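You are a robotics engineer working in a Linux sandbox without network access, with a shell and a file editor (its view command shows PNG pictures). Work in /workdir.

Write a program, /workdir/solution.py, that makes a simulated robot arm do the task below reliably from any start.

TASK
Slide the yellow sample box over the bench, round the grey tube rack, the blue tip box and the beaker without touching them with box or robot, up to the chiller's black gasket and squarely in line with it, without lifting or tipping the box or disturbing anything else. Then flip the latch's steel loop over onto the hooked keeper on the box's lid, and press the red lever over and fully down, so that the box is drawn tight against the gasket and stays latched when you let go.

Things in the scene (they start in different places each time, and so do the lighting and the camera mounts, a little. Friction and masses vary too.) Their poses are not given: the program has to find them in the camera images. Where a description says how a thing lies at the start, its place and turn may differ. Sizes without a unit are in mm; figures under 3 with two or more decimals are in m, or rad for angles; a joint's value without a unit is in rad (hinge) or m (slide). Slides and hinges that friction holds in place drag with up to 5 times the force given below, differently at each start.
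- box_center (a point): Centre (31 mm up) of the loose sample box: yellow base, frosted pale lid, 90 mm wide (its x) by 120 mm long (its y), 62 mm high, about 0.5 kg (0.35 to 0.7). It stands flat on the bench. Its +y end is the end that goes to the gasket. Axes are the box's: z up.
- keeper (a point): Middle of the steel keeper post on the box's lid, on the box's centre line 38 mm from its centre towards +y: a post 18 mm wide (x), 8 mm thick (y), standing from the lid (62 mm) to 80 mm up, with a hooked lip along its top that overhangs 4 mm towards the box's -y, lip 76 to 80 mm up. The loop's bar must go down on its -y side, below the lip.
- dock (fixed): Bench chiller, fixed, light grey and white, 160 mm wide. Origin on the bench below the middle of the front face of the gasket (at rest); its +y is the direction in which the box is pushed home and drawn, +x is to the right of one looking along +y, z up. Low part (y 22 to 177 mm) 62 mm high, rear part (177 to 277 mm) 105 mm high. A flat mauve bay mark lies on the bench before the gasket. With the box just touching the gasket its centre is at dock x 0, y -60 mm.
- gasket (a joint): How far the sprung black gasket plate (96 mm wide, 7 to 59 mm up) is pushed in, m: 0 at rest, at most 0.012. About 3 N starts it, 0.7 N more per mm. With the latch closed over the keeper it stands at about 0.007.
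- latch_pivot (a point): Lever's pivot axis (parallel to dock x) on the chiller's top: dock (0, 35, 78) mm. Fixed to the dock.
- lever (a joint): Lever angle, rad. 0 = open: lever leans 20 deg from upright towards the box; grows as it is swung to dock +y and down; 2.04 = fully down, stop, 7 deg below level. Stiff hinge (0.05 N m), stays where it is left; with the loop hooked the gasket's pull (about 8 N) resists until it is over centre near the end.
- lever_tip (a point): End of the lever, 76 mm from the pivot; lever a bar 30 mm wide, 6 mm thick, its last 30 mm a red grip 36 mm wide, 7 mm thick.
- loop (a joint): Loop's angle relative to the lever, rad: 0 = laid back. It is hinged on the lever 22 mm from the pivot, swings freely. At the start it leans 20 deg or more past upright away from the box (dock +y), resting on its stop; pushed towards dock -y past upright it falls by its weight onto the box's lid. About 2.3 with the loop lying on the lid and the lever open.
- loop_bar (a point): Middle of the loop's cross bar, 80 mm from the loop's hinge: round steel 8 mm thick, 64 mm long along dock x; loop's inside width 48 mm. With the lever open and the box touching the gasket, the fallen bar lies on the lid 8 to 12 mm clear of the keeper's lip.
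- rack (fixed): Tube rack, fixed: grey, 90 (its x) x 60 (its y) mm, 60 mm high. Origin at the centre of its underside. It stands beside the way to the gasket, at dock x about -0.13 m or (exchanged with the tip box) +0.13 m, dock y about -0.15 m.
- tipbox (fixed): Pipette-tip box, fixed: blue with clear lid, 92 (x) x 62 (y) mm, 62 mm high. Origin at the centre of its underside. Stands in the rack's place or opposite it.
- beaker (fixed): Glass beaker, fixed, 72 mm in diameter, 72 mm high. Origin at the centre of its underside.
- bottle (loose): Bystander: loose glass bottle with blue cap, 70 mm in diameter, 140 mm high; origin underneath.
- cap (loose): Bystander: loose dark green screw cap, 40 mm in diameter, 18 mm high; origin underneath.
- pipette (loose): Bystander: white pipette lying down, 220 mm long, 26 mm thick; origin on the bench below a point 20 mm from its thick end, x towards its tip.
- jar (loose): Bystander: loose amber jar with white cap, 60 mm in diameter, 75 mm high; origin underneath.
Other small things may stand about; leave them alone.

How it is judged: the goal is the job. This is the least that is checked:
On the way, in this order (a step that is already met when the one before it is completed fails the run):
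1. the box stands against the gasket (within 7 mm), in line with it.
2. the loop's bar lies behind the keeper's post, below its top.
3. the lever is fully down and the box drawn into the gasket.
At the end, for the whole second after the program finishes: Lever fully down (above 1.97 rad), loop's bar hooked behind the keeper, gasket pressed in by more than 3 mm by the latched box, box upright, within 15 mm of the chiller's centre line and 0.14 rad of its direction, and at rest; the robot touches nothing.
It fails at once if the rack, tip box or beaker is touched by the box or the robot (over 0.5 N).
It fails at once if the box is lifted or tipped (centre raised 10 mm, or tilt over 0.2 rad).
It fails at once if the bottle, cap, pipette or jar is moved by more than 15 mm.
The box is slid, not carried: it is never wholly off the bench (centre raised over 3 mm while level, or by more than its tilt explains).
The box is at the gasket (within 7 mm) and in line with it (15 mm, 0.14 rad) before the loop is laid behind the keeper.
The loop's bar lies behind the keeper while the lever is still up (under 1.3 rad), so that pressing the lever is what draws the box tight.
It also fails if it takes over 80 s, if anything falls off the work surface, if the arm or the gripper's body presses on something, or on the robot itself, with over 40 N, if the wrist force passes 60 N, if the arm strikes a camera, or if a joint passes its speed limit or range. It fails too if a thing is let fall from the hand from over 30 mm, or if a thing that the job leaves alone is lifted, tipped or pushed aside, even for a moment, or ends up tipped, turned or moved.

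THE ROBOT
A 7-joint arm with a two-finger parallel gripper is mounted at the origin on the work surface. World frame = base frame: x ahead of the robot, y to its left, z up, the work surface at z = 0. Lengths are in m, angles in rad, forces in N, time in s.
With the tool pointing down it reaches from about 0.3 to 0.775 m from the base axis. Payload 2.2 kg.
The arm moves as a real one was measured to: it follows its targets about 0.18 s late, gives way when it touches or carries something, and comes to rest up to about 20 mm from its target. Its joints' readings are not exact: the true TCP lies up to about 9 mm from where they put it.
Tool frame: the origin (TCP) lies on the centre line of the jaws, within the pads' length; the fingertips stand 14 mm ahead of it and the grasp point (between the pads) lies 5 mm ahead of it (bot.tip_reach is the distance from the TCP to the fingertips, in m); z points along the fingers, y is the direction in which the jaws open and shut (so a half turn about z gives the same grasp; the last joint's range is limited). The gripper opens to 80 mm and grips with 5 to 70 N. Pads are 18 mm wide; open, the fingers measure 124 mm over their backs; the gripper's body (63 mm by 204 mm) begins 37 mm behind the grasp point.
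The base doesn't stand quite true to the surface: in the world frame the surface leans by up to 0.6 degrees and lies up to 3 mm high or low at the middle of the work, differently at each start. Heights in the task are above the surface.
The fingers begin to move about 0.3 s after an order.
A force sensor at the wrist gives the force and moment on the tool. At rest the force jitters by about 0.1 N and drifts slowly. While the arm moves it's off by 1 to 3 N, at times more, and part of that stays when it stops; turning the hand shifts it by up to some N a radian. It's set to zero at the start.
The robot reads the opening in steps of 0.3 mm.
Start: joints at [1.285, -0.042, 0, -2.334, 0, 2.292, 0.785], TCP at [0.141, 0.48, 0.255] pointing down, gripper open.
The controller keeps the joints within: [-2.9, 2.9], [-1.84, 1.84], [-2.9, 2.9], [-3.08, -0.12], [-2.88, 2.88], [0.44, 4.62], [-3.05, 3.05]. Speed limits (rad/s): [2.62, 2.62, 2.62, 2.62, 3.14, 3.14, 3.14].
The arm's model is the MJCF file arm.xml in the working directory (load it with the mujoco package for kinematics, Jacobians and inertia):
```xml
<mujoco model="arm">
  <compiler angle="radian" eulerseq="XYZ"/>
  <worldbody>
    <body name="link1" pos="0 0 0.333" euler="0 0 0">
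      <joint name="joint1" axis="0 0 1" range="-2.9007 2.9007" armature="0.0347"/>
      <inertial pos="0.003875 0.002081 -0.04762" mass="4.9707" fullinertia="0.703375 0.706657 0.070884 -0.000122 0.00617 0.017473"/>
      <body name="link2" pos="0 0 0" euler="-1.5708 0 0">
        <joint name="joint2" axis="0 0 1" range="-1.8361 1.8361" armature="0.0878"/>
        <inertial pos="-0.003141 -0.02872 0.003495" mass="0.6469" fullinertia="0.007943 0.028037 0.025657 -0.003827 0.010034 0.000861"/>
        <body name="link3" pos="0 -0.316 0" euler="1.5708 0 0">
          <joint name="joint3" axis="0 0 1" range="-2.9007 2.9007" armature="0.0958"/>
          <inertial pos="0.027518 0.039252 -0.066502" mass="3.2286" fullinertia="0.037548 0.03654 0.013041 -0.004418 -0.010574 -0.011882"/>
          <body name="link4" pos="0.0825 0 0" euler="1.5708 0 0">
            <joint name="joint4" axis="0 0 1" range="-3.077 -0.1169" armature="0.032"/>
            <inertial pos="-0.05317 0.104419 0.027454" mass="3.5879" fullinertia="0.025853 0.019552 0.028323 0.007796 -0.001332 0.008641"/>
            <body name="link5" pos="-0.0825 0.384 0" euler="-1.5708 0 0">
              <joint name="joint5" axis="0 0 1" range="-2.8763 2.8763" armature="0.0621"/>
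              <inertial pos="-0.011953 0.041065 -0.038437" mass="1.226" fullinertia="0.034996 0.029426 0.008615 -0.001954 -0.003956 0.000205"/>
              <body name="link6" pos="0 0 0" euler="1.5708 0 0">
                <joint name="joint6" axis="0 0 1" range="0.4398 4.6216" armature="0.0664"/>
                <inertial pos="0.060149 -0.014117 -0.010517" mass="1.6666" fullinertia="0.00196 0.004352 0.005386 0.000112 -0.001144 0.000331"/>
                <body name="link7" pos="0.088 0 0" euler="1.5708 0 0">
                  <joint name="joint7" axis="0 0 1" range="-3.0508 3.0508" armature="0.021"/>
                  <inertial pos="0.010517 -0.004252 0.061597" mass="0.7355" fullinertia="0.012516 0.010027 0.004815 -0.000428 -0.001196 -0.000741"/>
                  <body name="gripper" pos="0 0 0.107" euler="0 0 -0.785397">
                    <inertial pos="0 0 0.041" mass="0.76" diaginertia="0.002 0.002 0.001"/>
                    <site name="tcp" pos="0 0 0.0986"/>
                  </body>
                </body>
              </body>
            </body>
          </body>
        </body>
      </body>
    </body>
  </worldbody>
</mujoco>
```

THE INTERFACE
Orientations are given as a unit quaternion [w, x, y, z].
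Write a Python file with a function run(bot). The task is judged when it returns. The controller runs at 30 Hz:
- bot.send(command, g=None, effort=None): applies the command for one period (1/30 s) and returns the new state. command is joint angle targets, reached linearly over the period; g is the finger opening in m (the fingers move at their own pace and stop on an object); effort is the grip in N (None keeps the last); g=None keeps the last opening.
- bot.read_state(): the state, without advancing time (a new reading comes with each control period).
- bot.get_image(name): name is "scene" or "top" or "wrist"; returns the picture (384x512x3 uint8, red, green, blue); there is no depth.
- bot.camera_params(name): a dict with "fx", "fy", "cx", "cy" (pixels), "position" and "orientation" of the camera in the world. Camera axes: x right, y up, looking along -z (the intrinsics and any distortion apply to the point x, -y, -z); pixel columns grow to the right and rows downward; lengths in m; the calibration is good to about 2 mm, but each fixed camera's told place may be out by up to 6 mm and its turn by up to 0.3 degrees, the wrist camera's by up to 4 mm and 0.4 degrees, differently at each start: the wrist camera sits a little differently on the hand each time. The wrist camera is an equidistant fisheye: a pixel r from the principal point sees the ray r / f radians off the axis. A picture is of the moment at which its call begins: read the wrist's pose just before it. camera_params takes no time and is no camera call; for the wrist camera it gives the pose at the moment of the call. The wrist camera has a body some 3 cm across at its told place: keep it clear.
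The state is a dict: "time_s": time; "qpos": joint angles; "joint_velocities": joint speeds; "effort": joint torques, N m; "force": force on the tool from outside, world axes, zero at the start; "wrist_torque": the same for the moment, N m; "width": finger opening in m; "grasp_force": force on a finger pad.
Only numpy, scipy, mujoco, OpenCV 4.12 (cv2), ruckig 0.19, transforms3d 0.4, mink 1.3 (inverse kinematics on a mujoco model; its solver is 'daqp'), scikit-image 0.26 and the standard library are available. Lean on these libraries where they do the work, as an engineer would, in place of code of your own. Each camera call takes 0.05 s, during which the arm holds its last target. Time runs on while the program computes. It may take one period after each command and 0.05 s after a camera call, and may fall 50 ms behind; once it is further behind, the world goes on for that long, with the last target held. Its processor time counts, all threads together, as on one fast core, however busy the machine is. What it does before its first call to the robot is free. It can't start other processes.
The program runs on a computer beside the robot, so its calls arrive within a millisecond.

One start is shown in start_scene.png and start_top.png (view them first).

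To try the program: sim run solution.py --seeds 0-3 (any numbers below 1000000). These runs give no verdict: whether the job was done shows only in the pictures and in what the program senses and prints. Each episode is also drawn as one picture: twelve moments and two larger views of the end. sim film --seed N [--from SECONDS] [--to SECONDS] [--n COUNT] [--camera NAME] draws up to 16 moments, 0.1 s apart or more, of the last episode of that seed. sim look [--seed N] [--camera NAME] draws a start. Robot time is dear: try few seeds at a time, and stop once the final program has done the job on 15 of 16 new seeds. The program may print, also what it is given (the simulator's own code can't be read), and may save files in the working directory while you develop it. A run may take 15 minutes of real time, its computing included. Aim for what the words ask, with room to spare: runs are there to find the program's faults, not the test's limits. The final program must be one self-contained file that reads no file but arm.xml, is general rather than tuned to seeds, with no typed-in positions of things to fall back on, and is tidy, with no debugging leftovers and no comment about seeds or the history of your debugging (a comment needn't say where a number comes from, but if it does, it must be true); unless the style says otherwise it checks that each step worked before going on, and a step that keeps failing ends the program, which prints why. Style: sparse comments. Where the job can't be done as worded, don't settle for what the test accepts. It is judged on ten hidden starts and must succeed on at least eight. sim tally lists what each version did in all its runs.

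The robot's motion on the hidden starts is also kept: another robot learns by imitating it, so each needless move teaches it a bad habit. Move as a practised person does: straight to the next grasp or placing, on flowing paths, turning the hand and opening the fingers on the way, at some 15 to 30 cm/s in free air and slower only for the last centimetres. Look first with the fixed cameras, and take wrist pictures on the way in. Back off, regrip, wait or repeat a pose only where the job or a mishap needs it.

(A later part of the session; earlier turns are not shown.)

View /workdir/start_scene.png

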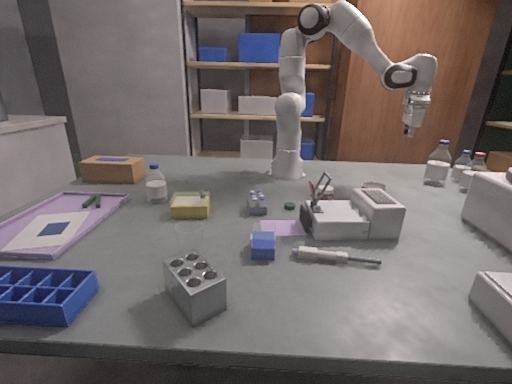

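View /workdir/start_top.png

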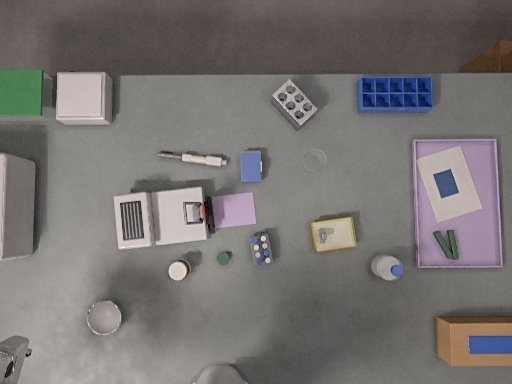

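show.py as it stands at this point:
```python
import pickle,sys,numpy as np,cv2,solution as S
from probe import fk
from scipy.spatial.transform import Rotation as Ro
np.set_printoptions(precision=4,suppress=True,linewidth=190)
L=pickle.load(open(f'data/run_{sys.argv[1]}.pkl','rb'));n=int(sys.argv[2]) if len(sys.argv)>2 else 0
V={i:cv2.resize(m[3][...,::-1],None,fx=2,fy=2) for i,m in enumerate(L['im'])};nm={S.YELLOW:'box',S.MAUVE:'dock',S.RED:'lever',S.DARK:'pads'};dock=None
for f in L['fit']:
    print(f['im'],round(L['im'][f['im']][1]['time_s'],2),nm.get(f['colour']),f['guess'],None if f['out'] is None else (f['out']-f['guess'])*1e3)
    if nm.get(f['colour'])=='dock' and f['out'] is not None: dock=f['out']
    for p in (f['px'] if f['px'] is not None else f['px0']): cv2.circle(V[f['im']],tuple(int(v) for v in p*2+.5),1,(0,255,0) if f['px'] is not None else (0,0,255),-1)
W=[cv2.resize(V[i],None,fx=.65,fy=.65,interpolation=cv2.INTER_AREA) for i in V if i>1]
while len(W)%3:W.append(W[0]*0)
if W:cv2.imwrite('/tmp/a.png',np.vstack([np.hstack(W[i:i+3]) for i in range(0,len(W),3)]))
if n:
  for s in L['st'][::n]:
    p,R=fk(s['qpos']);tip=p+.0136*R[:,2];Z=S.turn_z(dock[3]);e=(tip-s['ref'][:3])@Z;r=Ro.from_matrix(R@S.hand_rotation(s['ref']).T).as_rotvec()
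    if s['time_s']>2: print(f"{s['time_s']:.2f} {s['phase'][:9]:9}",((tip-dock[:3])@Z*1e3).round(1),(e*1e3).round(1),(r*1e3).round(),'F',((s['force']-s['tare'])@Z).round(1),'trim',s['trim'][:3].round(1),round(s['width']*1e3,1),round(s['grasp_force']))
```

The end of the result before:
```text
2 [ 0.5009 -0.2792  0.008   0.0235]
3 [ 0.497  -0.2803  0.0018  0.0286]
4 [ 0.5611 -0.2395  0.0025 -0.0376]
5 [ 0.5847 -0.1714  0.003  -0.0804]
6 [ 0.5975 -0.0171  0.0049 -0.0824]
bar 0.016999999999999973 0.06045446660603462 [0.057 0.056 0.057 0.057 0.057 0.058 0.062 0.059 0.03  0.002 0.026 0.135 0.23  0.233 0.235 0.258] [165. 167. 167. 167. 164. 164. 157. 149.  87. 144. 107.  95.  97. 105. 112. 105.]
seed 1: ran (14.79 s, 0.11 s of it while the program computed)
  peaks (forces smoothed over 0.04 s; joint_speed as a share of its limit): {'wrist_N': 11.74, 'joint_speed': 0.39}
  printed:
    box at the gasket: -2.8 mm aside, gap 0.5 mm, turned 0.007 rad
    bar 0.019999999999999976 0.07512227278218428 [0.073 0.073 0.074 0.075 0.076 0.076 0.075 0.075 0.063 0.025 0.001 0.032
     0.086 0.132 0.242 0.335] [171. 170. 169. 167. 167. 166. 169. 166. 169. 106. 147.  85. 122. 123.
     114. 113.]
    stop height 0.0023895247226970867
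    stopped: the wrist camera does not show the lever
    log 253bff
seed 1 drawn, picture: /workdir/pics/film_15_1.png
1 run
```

```bash
cd /workdir; python show.py 253bff 3
```

View /tmp/a.png

```text
1 0.05 pads [0. 0. 0.] [1.0242 2.8399 0.2889]
0 0.0 dock [0.5638 0.241  0.     0.0833] [-0.2839 -4.6641  0.     17.4264]
2 2.31 box [ 0.4967 -0.1277  0.      0.0511] [  8.6492 -20.385   -0.0674 -27.3822]
3 3.02 box [ 0.5054 -0.1481 -0.0001  0.0237] [-1.8499  1.1889 -0.0464  2.7437]
4 5.17 box [ 0.5874 -0.0739  0.0004  0.0939] [ 0.1141  1.4588 -0.2985 15.8003]
4 5.17 dock [ 0.5721  0.216  -0.0001  0.1007] [  8.1247   3.7426  -0.4431 -28.9674]
5 5.72 box [0.5979 0.0089 0.0001 0.0747] [ 0.1227  0.0441 -0.1205  2.1572]
5 5.72 dock [ 0.5802  0.2197 -0.0005  0.0718] [-2.0157  0.2612  1.2134  1.3756]
6 8.04 box [0.5801 0.1609 0.0004 0.0768] [ 1.1699 -1.3985  1.2516  2.8971]
6 8.04 lever [0.   0.05 0.  ] [ 1.4667 67.4092 -3.3806]
8 13.44 lever [0.   2.04 0.  ] None
8 13.44 lever [0.    1.632 0.   ] None
8 13.44 lever [0.    1.224 0.   ] None
8 13.44 lever [0.    0.816 0.   ] None
8 13.44 lever [0.    0.408 0.   ] None
8 13.44 lever [0. 0. 0.] None
2.04 approach_ [-186.4 -116.5  198.2] [ 0.1  0.4 -0.1] [-3. -2.  1.] F [-0.3  0.5  0.2] trim [-1.  -1.6  3.5] 80.6 0
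2.14 approach_ [-170.8 -143.2  195.8] [ 0.9 -0.3  0.1] [-2. -5. -0.] F [ 0.5  1.4 -0.3] trim [-1.1 -1.6  3.5] 80.6 0
2.24 approach_ [-155.9 -169.9  193. ] [ 1.  -1.  -0.2] [-3. -6. -1.] F [ 1.5  0.6 -0.6] trim [-1.2 -1.6  3.5] 80.6 0
2.39 grip_keep [-134.5 -209.   188.9] [ 2.8 -5.4 -1. ] [-3. -3.  2.] F [1.  0.  0.7] trim [-1.1 -1.8  3.5] 80.6 0
2.49 grip_keep [-121.7 -231.9  186. ] [ 1.2 -2.9 -1.2] [-5. -2. -1.] F [1.  0.3 0.2] trim [-1.4 -1.2  3.6] 80.6 0
2.59 grip_keep [-111.4 -251.   181.8] [-0.1  0.2 -0.9] [-4. -0. -0.] F [1.1 0.7 0.6] trim [-1.5 -1.   3.8] 80.6 0
2.69 grip_keep [-105.4 -266.5  173.8] [-0.5  1.2 -0.2] [-3.  1. -1.] F [ 0.8 -0.2  1.1] trim [-1.5 -1.1  3.9] 80.4 0
2.79 grip_keep [-103.  -279.9  161.9] [-0.6  0.2  0.3] [-4.  1. -1.] F [0.2 0.2 1.2] trim [-1.4 -1.2  3.9] 80.1 0
2.89 grip_keep [-101.7 -292.8  148.3] [-0.9 -1.   0.2] [-4.  1. -1.] F [-0.1  0.3  0.1] trim [-1.3 -1.2  3.8] 80.1 0
2.99 grip_keep [-100.5 -304.4  134.6] [-1.2 -1.3 -0.2] [-4.  1.  0.] F [-0.5 -0.7 -0.6] trim [-1.2 -1.   3.8] 80.1 0
3.14 grip_keep [ -98.8 -316.2  116. ] [-0.9 -1.3 -2.1] [4. 3. 2.] F [-0.2  0.3 -0.4] trim [-1.1 -1.   3.8] 80.1 0
3.24 grip_keep [ -98.4 -319.3  106.2] [-0.9  0.  -0.9] [2. 4. 3.] F [ 0.   1.1 -0.8] trim [-1.  -0.9  4. ] 80.1 0
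3.34 grip_keep [ -99.  -320.    98.3] [-1.3  1.   0.7] [3. 5. 4.] F [-0.4  1.4 -0.3] trim [-0.9 -0.9  4. ] 80.1 0
3.44 grip_keep [ -99.6 -320.7   91.7] [-1.5  0.7  1.7] [2. 5. 3.] F [0.  1.2 0.8] trim [-0.7 -1.   3.9] 76.6 0
3.54 grip_keep [-100.1 -321.2   85.7] [-1.6 -0.1  1.9] [1. 3. 2.] F [-0.5  1.3 -0.2] trim [-0.5 -1.   3.7] 67.7 0
3.64 grip_keep [-100.7 -321.3   79.4] [-1.8 -0.4  1.5] [-0.  3.  1.] F [ 0.2  1.2 -0.4] trim [-0.3 -1.   3.5] 57.6 0
3.74 grip_keep [-101.2 -320.8   73.9] [-2.  -0.1  0.9] [-1.  3.  1.] F [ 0.2  1.5 -0.1] trim [-0.1 -0.9  3.3] 47.8 0
3.84 grip_keep [-101.5 -320.2   70.8] [-2.1  0.2  0.5] [-2.  4.  2.] F [-0.2  1.6 -0.2] trim [ 0.2 -0.9  3.2] 37.7 0
3.94 grip_keep [-101.6 -320.1   70.4] [-2.2  0.4  0.7] [-2.  5.  2.] F [-0.1  1.4  0.4] trim [ 0.4 -0.9  3.1] 31.1 0
4.04 grip_keep [-101.6 -320.1   70.4] [-2.1  0.4  0.7] [-2.  5.  2.] F [ 2.   0.4 -0.3] trim [ 0.7 -1.   3.1] 21.6 2
4.14 slide_hom [-101.4 -320.1   70.5] [-1.9  0.4  0.8] [-2.  4.  2.] F [ 0.4  0.2 -1.3] trim [ 0.9 -1.   2.7] 17.6 30
4.24 slide_hom [-101.4 -320.1   70.4] [-2.   0.4  0.7] [-2.  4.  2.] F [-0.3 -0.3  3.6] trim [ 1.2 -1.   2. ] 17.6 30
4.34 slide_hom [-100.2 -320.1   70.4] [-2.2 -0.1  0.7] [-2.  3.  1.] F [-2.9 -0.4  5.1] trim [ 1.4 -1.   2.2] 17.6 30
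4.44 slide_hom [ -93.4 -319.5   70.4] [-1.6 -1.3  0.7] [-2. -3. -1.] F [-2.8 -1.2  4.3] trim [ 1.7 -1.   2.5] 17.6 30
4.54 slide_hom [ -81.  -316.8   70.4] [-0.9 -2.2  0.7] [ 0. -6. -4.] F [-1.4 -1.3  4.6] trim [ 1.8 -0.8  2.6] 17.6 30
4.64 slide_hom [ -66.5 -311.6   70.3] [-0.1 -2.5  0.7] [ 2. -7. -5.] F [-0.4 -1.7  4. ] trim [ 1.9 -0.5  2.8] 17.6 30
4.74 slide_hom [ -52.6 -304.    70.3] [ 0.8 -2.   0.6] [ 3. -7. -4.] F [-0.2 -1.6  4. ] trim [ 1.8 -0.2  2.8] 17.6 30
4.84 slide_hom [ -40.1 -294.3   70.3] [ 1.4 -1.2  0.6] [ 3. -7. -4.] F [-0.2 -1.4  3.9] trim [1.7 0.  3. ] 17.6 30
4.94 slide_hom [ -29.4 -283.2   70.3] [ 1.6 -0.6  0.6] [ 3. -7. -3.] F [-0.3 -1.8  4. ] trim [1.5 0.1 3.1] 17.6 30
5.04 slide_hom [ -21.1 -271.    70.2] [ 1.2 -0.5  0.6] [ 3. -5. -2.] F [-0.5 -1.6  3.7] trim [1.3 0.2 3.2] 17.6 30
5.14 slide_hom [ -14.9 -258.1   70.2] [ 0.3 -0.8  0.5] [ 2. -2.  2.] F [ 0.2 -2.1  3.7] trim [1.2 0.2 3.2] 17.6 30
5.29 slide_hom [  -8.  -238.1   70.2] [0.5 0.6 0.5] [ 0. -1.  5.] F [-0.1 -1.4  3.1] trim [1.2 0.4 3.1] 17.6 30
5.39 slide_hom [  -4.7 -224.7   70.2] [ 0.2 -0.7  0.5] [ 1. -1.  5.] F [-0.9 -2.1  2.9] trim [1.2 0.4 2.9] 17.6 30
5.49 slide_hom [  -0.9 -210.3   70.2] [ 1.1 -1.8  0.5] [ 1. -2.  3.] F [ 0.2 -2.2  4.3] trim [1.1 0.6 2.9] 17.6 30
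5.59 slide_hom [   2.6 -194.8   70.2] [ 2.  -2.   0.5] [ 3. -2.  3.] F [ 0.5 -1.6  3.6] trim [0.9 0.8 3.1] 17.6 30
5.69 slide_hom [   4.3 -178.7   70.2] [ 2.5 -1.1  0.6] [ 4. -1.  3.] F [ 0.1 -2.1  3.6] trim [0.6 1.  3.1] 17.6 30
5.84 slide_hom [   4.4 -155.2   70.3] [2.3 2.4 0.6] [ 3. -0.  4.] F [ 0.4 -0.9  4.4] trim [0.3 1.1 3.2] 17.6 30
5.94 slide_hom [   4.  -141.7   70.3] [1.9 1.2 0.6] [3. 0. 4.] F [ 0.  -1.7  3.7] trim [0.1 0.9 3.3] 17.6 30
6.04 slide_hom [   3.5 -129.6   70.3] [ 1.9 -0.5  0.6] [ 2. -0.  3.] F [ 0.4 -2.4  4.5] trim [-0.1  0.8  3.4] 17.6 30
6.14 slide_hom [   2.6 -117.5   70.3] [ 1.8 -1.4  0.7] [3. 0. 2.] F [ 0.4 -1.9  4.2] trim [-0.3  0.9  3.5] 17.6 30
6.24 slide_hom [   2.1 -104.4   70.4] [ 1.7 -1.2  0.7] [4. 1. 2.] F [-0.2 -1.8  5.1] trim [-0.6  1.   3.7] 17.6 30
6.34 slide_hom [  1.9 -90.4  70.5] [ 1.6 -0.3  0.8] [4. 2. 3.] F [-0.3 -1.7  1.1] trim [-0.8  1.1  3.7] 17.6 30
6.44 slide_hom [  1.5 -76.3  70.4] [1.2 0.8 0.8] [4. 2. 4.] F [ 0.6 -1.6  3.6] trim [-0.9  1.1  3.4] 17.6 30
6.54 slide_hom [  1.2 -62.9  70.5] [0.9 1.2 0.8] [3. 2. 4.] F [ 0.2 -1.3  3.3] trim [-1.1  1.   3.4] 17.6 30
6.64 slide_hom [  0.8 -50.5  70.5] [0.4 0.8 0.9] [2. 1. 3.] F [ 0.1 -1.8  3.7] trim [-1.2  0.8  3.4] 17.6 30
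6.74 slide_hom [  0.1 -40.1  70.6] [-0.2  0.3  0.9] [2. 1. 2.] F [ 0.2 -1.8  3.8] trim [-1.2  0.7  3.5] 17.6 30
6.84 slide_hom [ -0.6 -32.5  70.6] [-0.9  0.2  0.9] [2. 2. 2.] F [ 0.2 -0.9  2.4] trim [-1.1  0.7  3.4] 17.6 30
6.94 slide_hom [ -1.2 -27.5  70.6] [-1.5  0.1  0.9] [2. 2. 2.] F [ 0.3 -1.3  3.3] trim [-1.   0.7  3.2] 17.6 30
7.04 slide_hom [ -1.8 -24.1  70.6] [-2.1 -0.2  1. ] [2. 2. 3.] F [ 0.6 -1.6  3.2] trim [-0.8  0.7  3.2] 17.6 30
7.14 slide_hom [ -2.2 -21.7  70.7] [-2.5 -0.5  1. ] [2. 2. 4.] F [ 0.3 -1.6  2.9] trim [-0.5  0.8  3.2] 17.6 30
7.24 slide_hom [ -2.3 -20.6  70.6] [-2.6 -1.9  0.9] [1. 2. 4.] F [-3.1 -4.6  7.2] trim [-0.2  0.9  3.1] 17.6 30
7.34 dock_box  [ -2.1 -20.3  70.7] [-2.4 -4.2  1. ] [-0.  2.  3.] F [-2.3 -4.9  4.3] trim [ 0.4 -0.   3.2] 17.6 30
7.44 dock_box  [ -1.9 -20.6  70.8] [-2.1 -5.2  1.1] [-1.  2.  1.] F [-2.  -2.5  1.3] trim [ 0.7 -0.7  3.1] 17.6 30
7.54 dock_box  [ -1.8 -20.8  70.8] [-1.3 -4.5  0.9] [-1.  1.  1.] F [-1.8 -2.1  0.3] trim [ 0.8 -0.9  3. ] 17.6 30
7.64 dock_box  [ -1.7 -20.8  70.9] [-0.2 -3.2  0.6] [-0.  1. -0.] F [-0.  -0.5  0. ] trim [ 0.9 -0.6  3. ] 21.0 0
7.74 dock_box  [ -1.7 -19.8  71.4] [ 0.5 -1.4  0.6] [1. 0. 1.] F [-0.1 -0.7  0.1] trim [ 0.8 -0.3  2.9] 30.0 0
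7.84 dock_box  [ -0.7 -18.2  74.9] [1.6 0.3 0.7] [ 1. -5.  3.] F [-0.2  0.3 -0.8] trim [ 0.7 -0.2  2.8] 38.3 0
7.94 dock_box  [  0.8 -16.7  85. ] [3.  1.8 0.6] [  4. -10.   2.] F [ 0.6 -0.3 -0.1] trim [ 0.5 -0.3  2.7] 39.7 0
8.04 dock_box  [  0.9 -16.4 100.7] [ 3.1  2.1 -0. ] [  5. -10.   1.] F [-0.3  0.2 -0.7] trim [ 0.1 -0.6  2.7] 40.0 0
8.19 flip_loop [ -0.1 -17.6 126.1] [2.1 0.9 1.5] [ 5. -8. -1.] F [ 0.1  0.2 -0.7] trim [-0.2 -0.8  2.7] 40.0 0
8.29 flip_loop [ -0.8 -17.6 141.6] [ 1.4  0.  -0.5] [ 4. -6. -0.] F [-0.7 -0.9  0.6] trim [-0.4 -0.9  2.7] 40.0 0
8.39 flip_loop [ -1.  -14.1 155.9] [ 0.7 -0.3 -1.9] [ 4. -4.  1.] F [ 0.1 -1.7  0.4] trim [-0.5 -0.9  2.8] 40.0 0
8.49 flip_loop [ -1.   -6.5 168.7] [-0.2 -0.1 -2.3] [ 4. -2.  3.] F [ 0.4 -0.5 -0.6] trim [-0.6 -0.8  3. ] 33.7 0
8.59 flip_loop [  0.4   3.5 180.7] [ 0.   0.5 -1.6] [ 5. -3.  2.] F [-0.1  0.1  0.1] trim [-0.6 -0.8  3.3] 24.2 0
8.69 flip_loop [  1.7  16.1 190. ] [ 0.6  1.2 -0.7] [ 5. -5.  1.] F [ 0.2 -0.7  0.1] trim [-0.6 -0.9  3.4] 14.4 0
8.79 flip_loop [  2.   31.4 195.2] [0.6 1.1 0. ] [ 5. -5.  0.] F [ 0.6 -0.7  0.4] trim [-0.6 -1.1  3.5] 4.3 0
8.89 flip_loop [  1.8  48.3 197.4] [0.3 0.5 0.3] [ 5. -4.  0.] F [-0.4 -0.7 -0.1] trim [-0.7 -1.2  3.5] 0.6 0
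8.99 flip_loop [  1.8  65.  197.5] [ 0.3 -0.5 -0. ] [ 5. -3. -1.] F [-0.1  0.   0.6] trim [-0.7 -1.2  3.5] 0.6 0
9.09 flip_loop [  2.   80.7 193.9] [ 0.5 -1.3 -0.3] [ 3. -3. -2.] F [-0.1  0.8  0.5] trim [-0.8 -1.1  3.5] 0.6 0
9.19 flip_loop [  1.7  92.6 185.6] [ 0.2 -1.4 -0.5] [ 1. -1. -2.] F [0.4 1.  1.2] trim [-0.9 -1.   3.5] 0.6 0
9.29 flip_loop [  0.8  97.9 174.6] [-0.7 -1.  -0.4] [-0.  2. -1.] F [ 0.4  1.3 -0. ] trim [-0.9 -0.8  3.6] 0.6 0
9.39 flip_loop [  0.9  97.6 165.5] [-0.6  0.1  0.2] [-0.  2. -1.] F [-0.2  0.6 -0.9] trim [-0.8 -0.8  3.6] 0.6 0
9.49 flip_loop [  1.1  92.3 161.1] [-0.3  0.8  0.6] [ 0.  1. -5.] F [-0.   0.7 -0.9] trim [-0.7 -0.8  3.6] 0.6 0
9.59 flip_loop [  1.5  83.4 161.1] [-0.   0.8  0.3] [ 1.  2. -7.] F [0.1 0.4 0.3] trim [-0.7 -0.9  3.5] 0.6 0
9.69 flip_loop [  1.6  73.3 163.2] [ 0.1  0.3 -0.1] [ 1.  3. -7.] F [0.7 0.2 0.7] trim [-0.7 -1.   3.5] 0.6 0
9.79 flip_loop [  1.7  63.3 165.9] [ 0.2 -0.1 -0.2] [ 1.  4. -6.] F [ 0.1 -0.5  1. ] trim [-0.7 -1.   3.5] 0.6 0
9.89 flip_loop [  1.7  53.4 168. ] [ 0.2 -0.3 -0.1] [ 2.  4. -6.] F [ 0.2 -0.2  0.4] trim [-0.7 -1.   3.5] 0.6 0
9.99 flip_loop [  1.9  43.6 168.8] [ 0.4 -0.2 -0. ] [ 3.  3. -5.] F [ 0.1  0.1 -0. ] trim [-0.8 -1.   3.5] 0.6 0
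10.09 flip_loop [  1.9  33.6 168.4] [ 0.4  0.  -0.1] [ 3.  2. -4.] F [0.6 0.1 0.2] trim [-0.8 -0.9  3.5] 0.6 0
10.19 flip_loop [  1.8  22.9 167.8] [ 0.3  0.2 -0.2] [ 3.  2. -3.] F [0.3 0.6 0.8] trim [-0.9 -1.   3.6] 0.6 0
10.29 flip_loop [  1.6  11.4 167.5] [ 0.2  0.3 -0.3] [ 3.  3. -3.] F [ 0.9 -0.7  0.5] trim [-0.9 -1.   3.6] 0.6 0
10.39 flip_loop [  1.6   0.7 166.4] [ 0.2  0.3 -0.4] [ 3.  3. -2.] F [ 0.2 -0.8  0.7] trim [-0.9 -1.   3.6] 0.6 0
10.49 flip_loop [  1.6  -6.2 162.2] [ 0.1 -0.1 -0.3] [ 3.  2. -1.] F [ 0.6 -1.1  0.7] trim [-0.9 -1.   3.7] 0.6 0
10.64 close_lev [  1.5  -8.1 150.6] [-0.  -0.4 -0.8] [0. 1. 1.] F [ 0.1  0.5 -0.3] trim [-0.9 -1.   3.6] 0.6 0
10.74 close_lev [  1.5  -7.  144.1] [ 0. -0. -0.] [0. 1. 4.] F [ 0.2  0.9 -0.6] trim [-0.9 -1.   3.6] 0.6 0
10.84 close_lev [  1.1  -4.8 141.3] [-0.4  0.1  0.3] [1. 1. 6.] F [ 0.1  0.9 -0. ] trim [-0.9 -1.   3.6] 0.6 0
10.94 close_lev [  0.7   0.1 141.4] [-0.8 -0.7  0.4] [ 1. -0.  7.] F [0.2 0.8 0.5] trim [-0.9 -1.   3.6] 0.6 0
11.04 close_lev [  1.1   8.3 142.6] [-0.4 -1.4  0.4] [ 2. -4.  6.] F [-0.4  0.4  0.7] trim [-0.8 -0.9  3.5] 0.6 0
11.14 close_lev [  1.1  16.2 144.1] [-0.3 -3.4  0.9] [-0. -4.  4.] F [-1.  -1.7  1.7] trim [-0.8 -0.6  3.5] 0.6 1
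11.24 close_lev [  0.9  24.3 145.4] [-0.5 -5.3  1.7] [-0. -2.  2.] F [-1.  -1.3  2.4] trim [-0.8 -0.1  3.3] 0.6 1
11.34 close_lev [  1.   34.5 145.3] [-0.5 -4.9  2.4] [ 1. -3.  2.] F [-0.8 -1.   2.8] trim [-0.7  0.5  3.1] 0.6 1
11.44 close_lev [  1.   46.  143.5] [-0.5 -3.   2.9] [ 3. -4.  2.] F [-1.  -1.8  2.9] trim [-0.7  1.   2.8] 0.6 1
11.54 close_lev [  0.6  57.5 140. ] [-0.9 -0.7  3.2] [ 3. -4.  3.] F [-0.8 -1.   3.3] trim [-0.7  1.3  2.4] 0.6 1
11.64 close_lev [  0.4  67.3 135. ] [-1.1  0.6  3.2] [ 3. -2.  3.] F [-0.9 -0.9  4.2] trim [-0.6  1.3  2. ] 0.6 2
11.74 close_lev [  0.2  75.4 129. ] [-1.2  1.   3.5] [ 2. -1.  3.] F [-0.9 -0.2  4.7] trim [-0.4  1.2  1.6] 0.6 2
11.84 close_lev [  0.   82.5 121.8] [-1.4  1.5  3.6] [ 2. -0.  3.] F [-1.4  0.6  5.2] trim [-0.3  1.1  1.2] 0.6 2
11.94 close_lev [ -0.2  88.7 113.1] [-1.7  2.1  3.2] [ 2. -0.  3.] F [-0.9  1.2  4.4] trim [-0.1  0.9  0.8] 0.6 2
12.04 close_lev [ -0.4  93.5 103.1] [-1.8  2.7  2.1] [ 2. -0.  3.] F [-0.6  2.   3.4] trim [0.2 0.7 0.4] 0.6 1
12.14 close_lev [-0.5 96.4 92.9] [-1.9  2.8  0.4] [1. 0. 3.] F [-0.9  2.7  2.2] trim [0.4 0.4 0.2] 0.6 1
12.24 close_lev [-0.4 97.3 84.6] [-1.9  2.3 -1.4] [1. 1. 4.] F [-1.3  2.7  2.3] trim [0.7 0.1 0.3] 0.6 1
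12.34 close_lev [-0.4 97.3 79. ] [-1.8  1.7 -2.4] [1. 1. 4.] F [-1.5  1.2  5. ] trim [ 0.9 -0.2  0.5] 0.6 3
12.44 close_lev [ 0.1 97.4 78.8] [-1.3  1.6  1.5] [ 1. -0.  4.] F [-2.6  1.3  7.1] trim [ 0.  -0.6  2.2] 0.6 4
12.54 close_lev [ 0.6 97.5 79.7] [-0.8  1.5  3.4] [ 2. -2.  4.] F [0.  1.  0.4] trim [-0.6 -0.9  3.2] 0.6 0
12.64 close_lev [ 1.  97.6 81.6] [-0.1  1.4  1.6] [ 3. -3.  4.] F [ 0.2  1.2 -0.4] trim [-0.5 -1.1  2.8] 0.6 0
12.74 close_lev [ 1.1 97.  89.1] [ 0.1  1.  -1.1] [ 2. -3.  3.] F [-0.3  0.8 -0.2] trim [-0.5 -1.2  2.7] 0.6 0
12.84 close_lev [  1.4  94.4 102.8] [ 0.2  0.7 -3. ] [ 1. -2.  0.] F [0.4 1.8 0. ] trim [-0.5 -1.3  3. ] 0.6 0
12.94 close_lev [  2.1  88.9 119.7] [ 0.6  0.5 -2.7] [ 1. -2. -1.] F [0.9 1.7 0.6] trim [-0.6 -1.4  3.3] 0.6 0
13.04 close_lev [  2.6  81.5 137.9] [ 1.1  0.1 -1.2] [ 1. -3. -2.] F [-0.1  1.2  0.9] trim [-0.6 -1.4  3.6] 0.6 0
13.14 close_lev [  2.6  74.1 155.5] [ 1.1 -0.2  0.3] [ 0. -4. -1.] F [0.4 1.7 1.4] trim [-0.8 -1.5  3.7] 0.6 0
13.24 close_lev [  2.   68.3 168.8] [ 0.5 -0.2  0.8] [-0. -3. -0.] F [0.8 0.8 1.4] trim [-0.9 -1.4  3.6] 0.6 0
13.34 close_lev [  1.5  65.6 175. ] [ 0.  -0.   0.5] [-1. -1. -1.] F [0.5 0.5 1. ] trim [-0.9 -1.4  3.5] 0.6 0
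13.44 close_lev [  1.4  65.3 175.8] [-0.   0.3 -0.1] [-1. -1. -1.] F [ 0.1  1.1 -0.1] trim [-0.9 -1.4  3.5] 0.6 0
```

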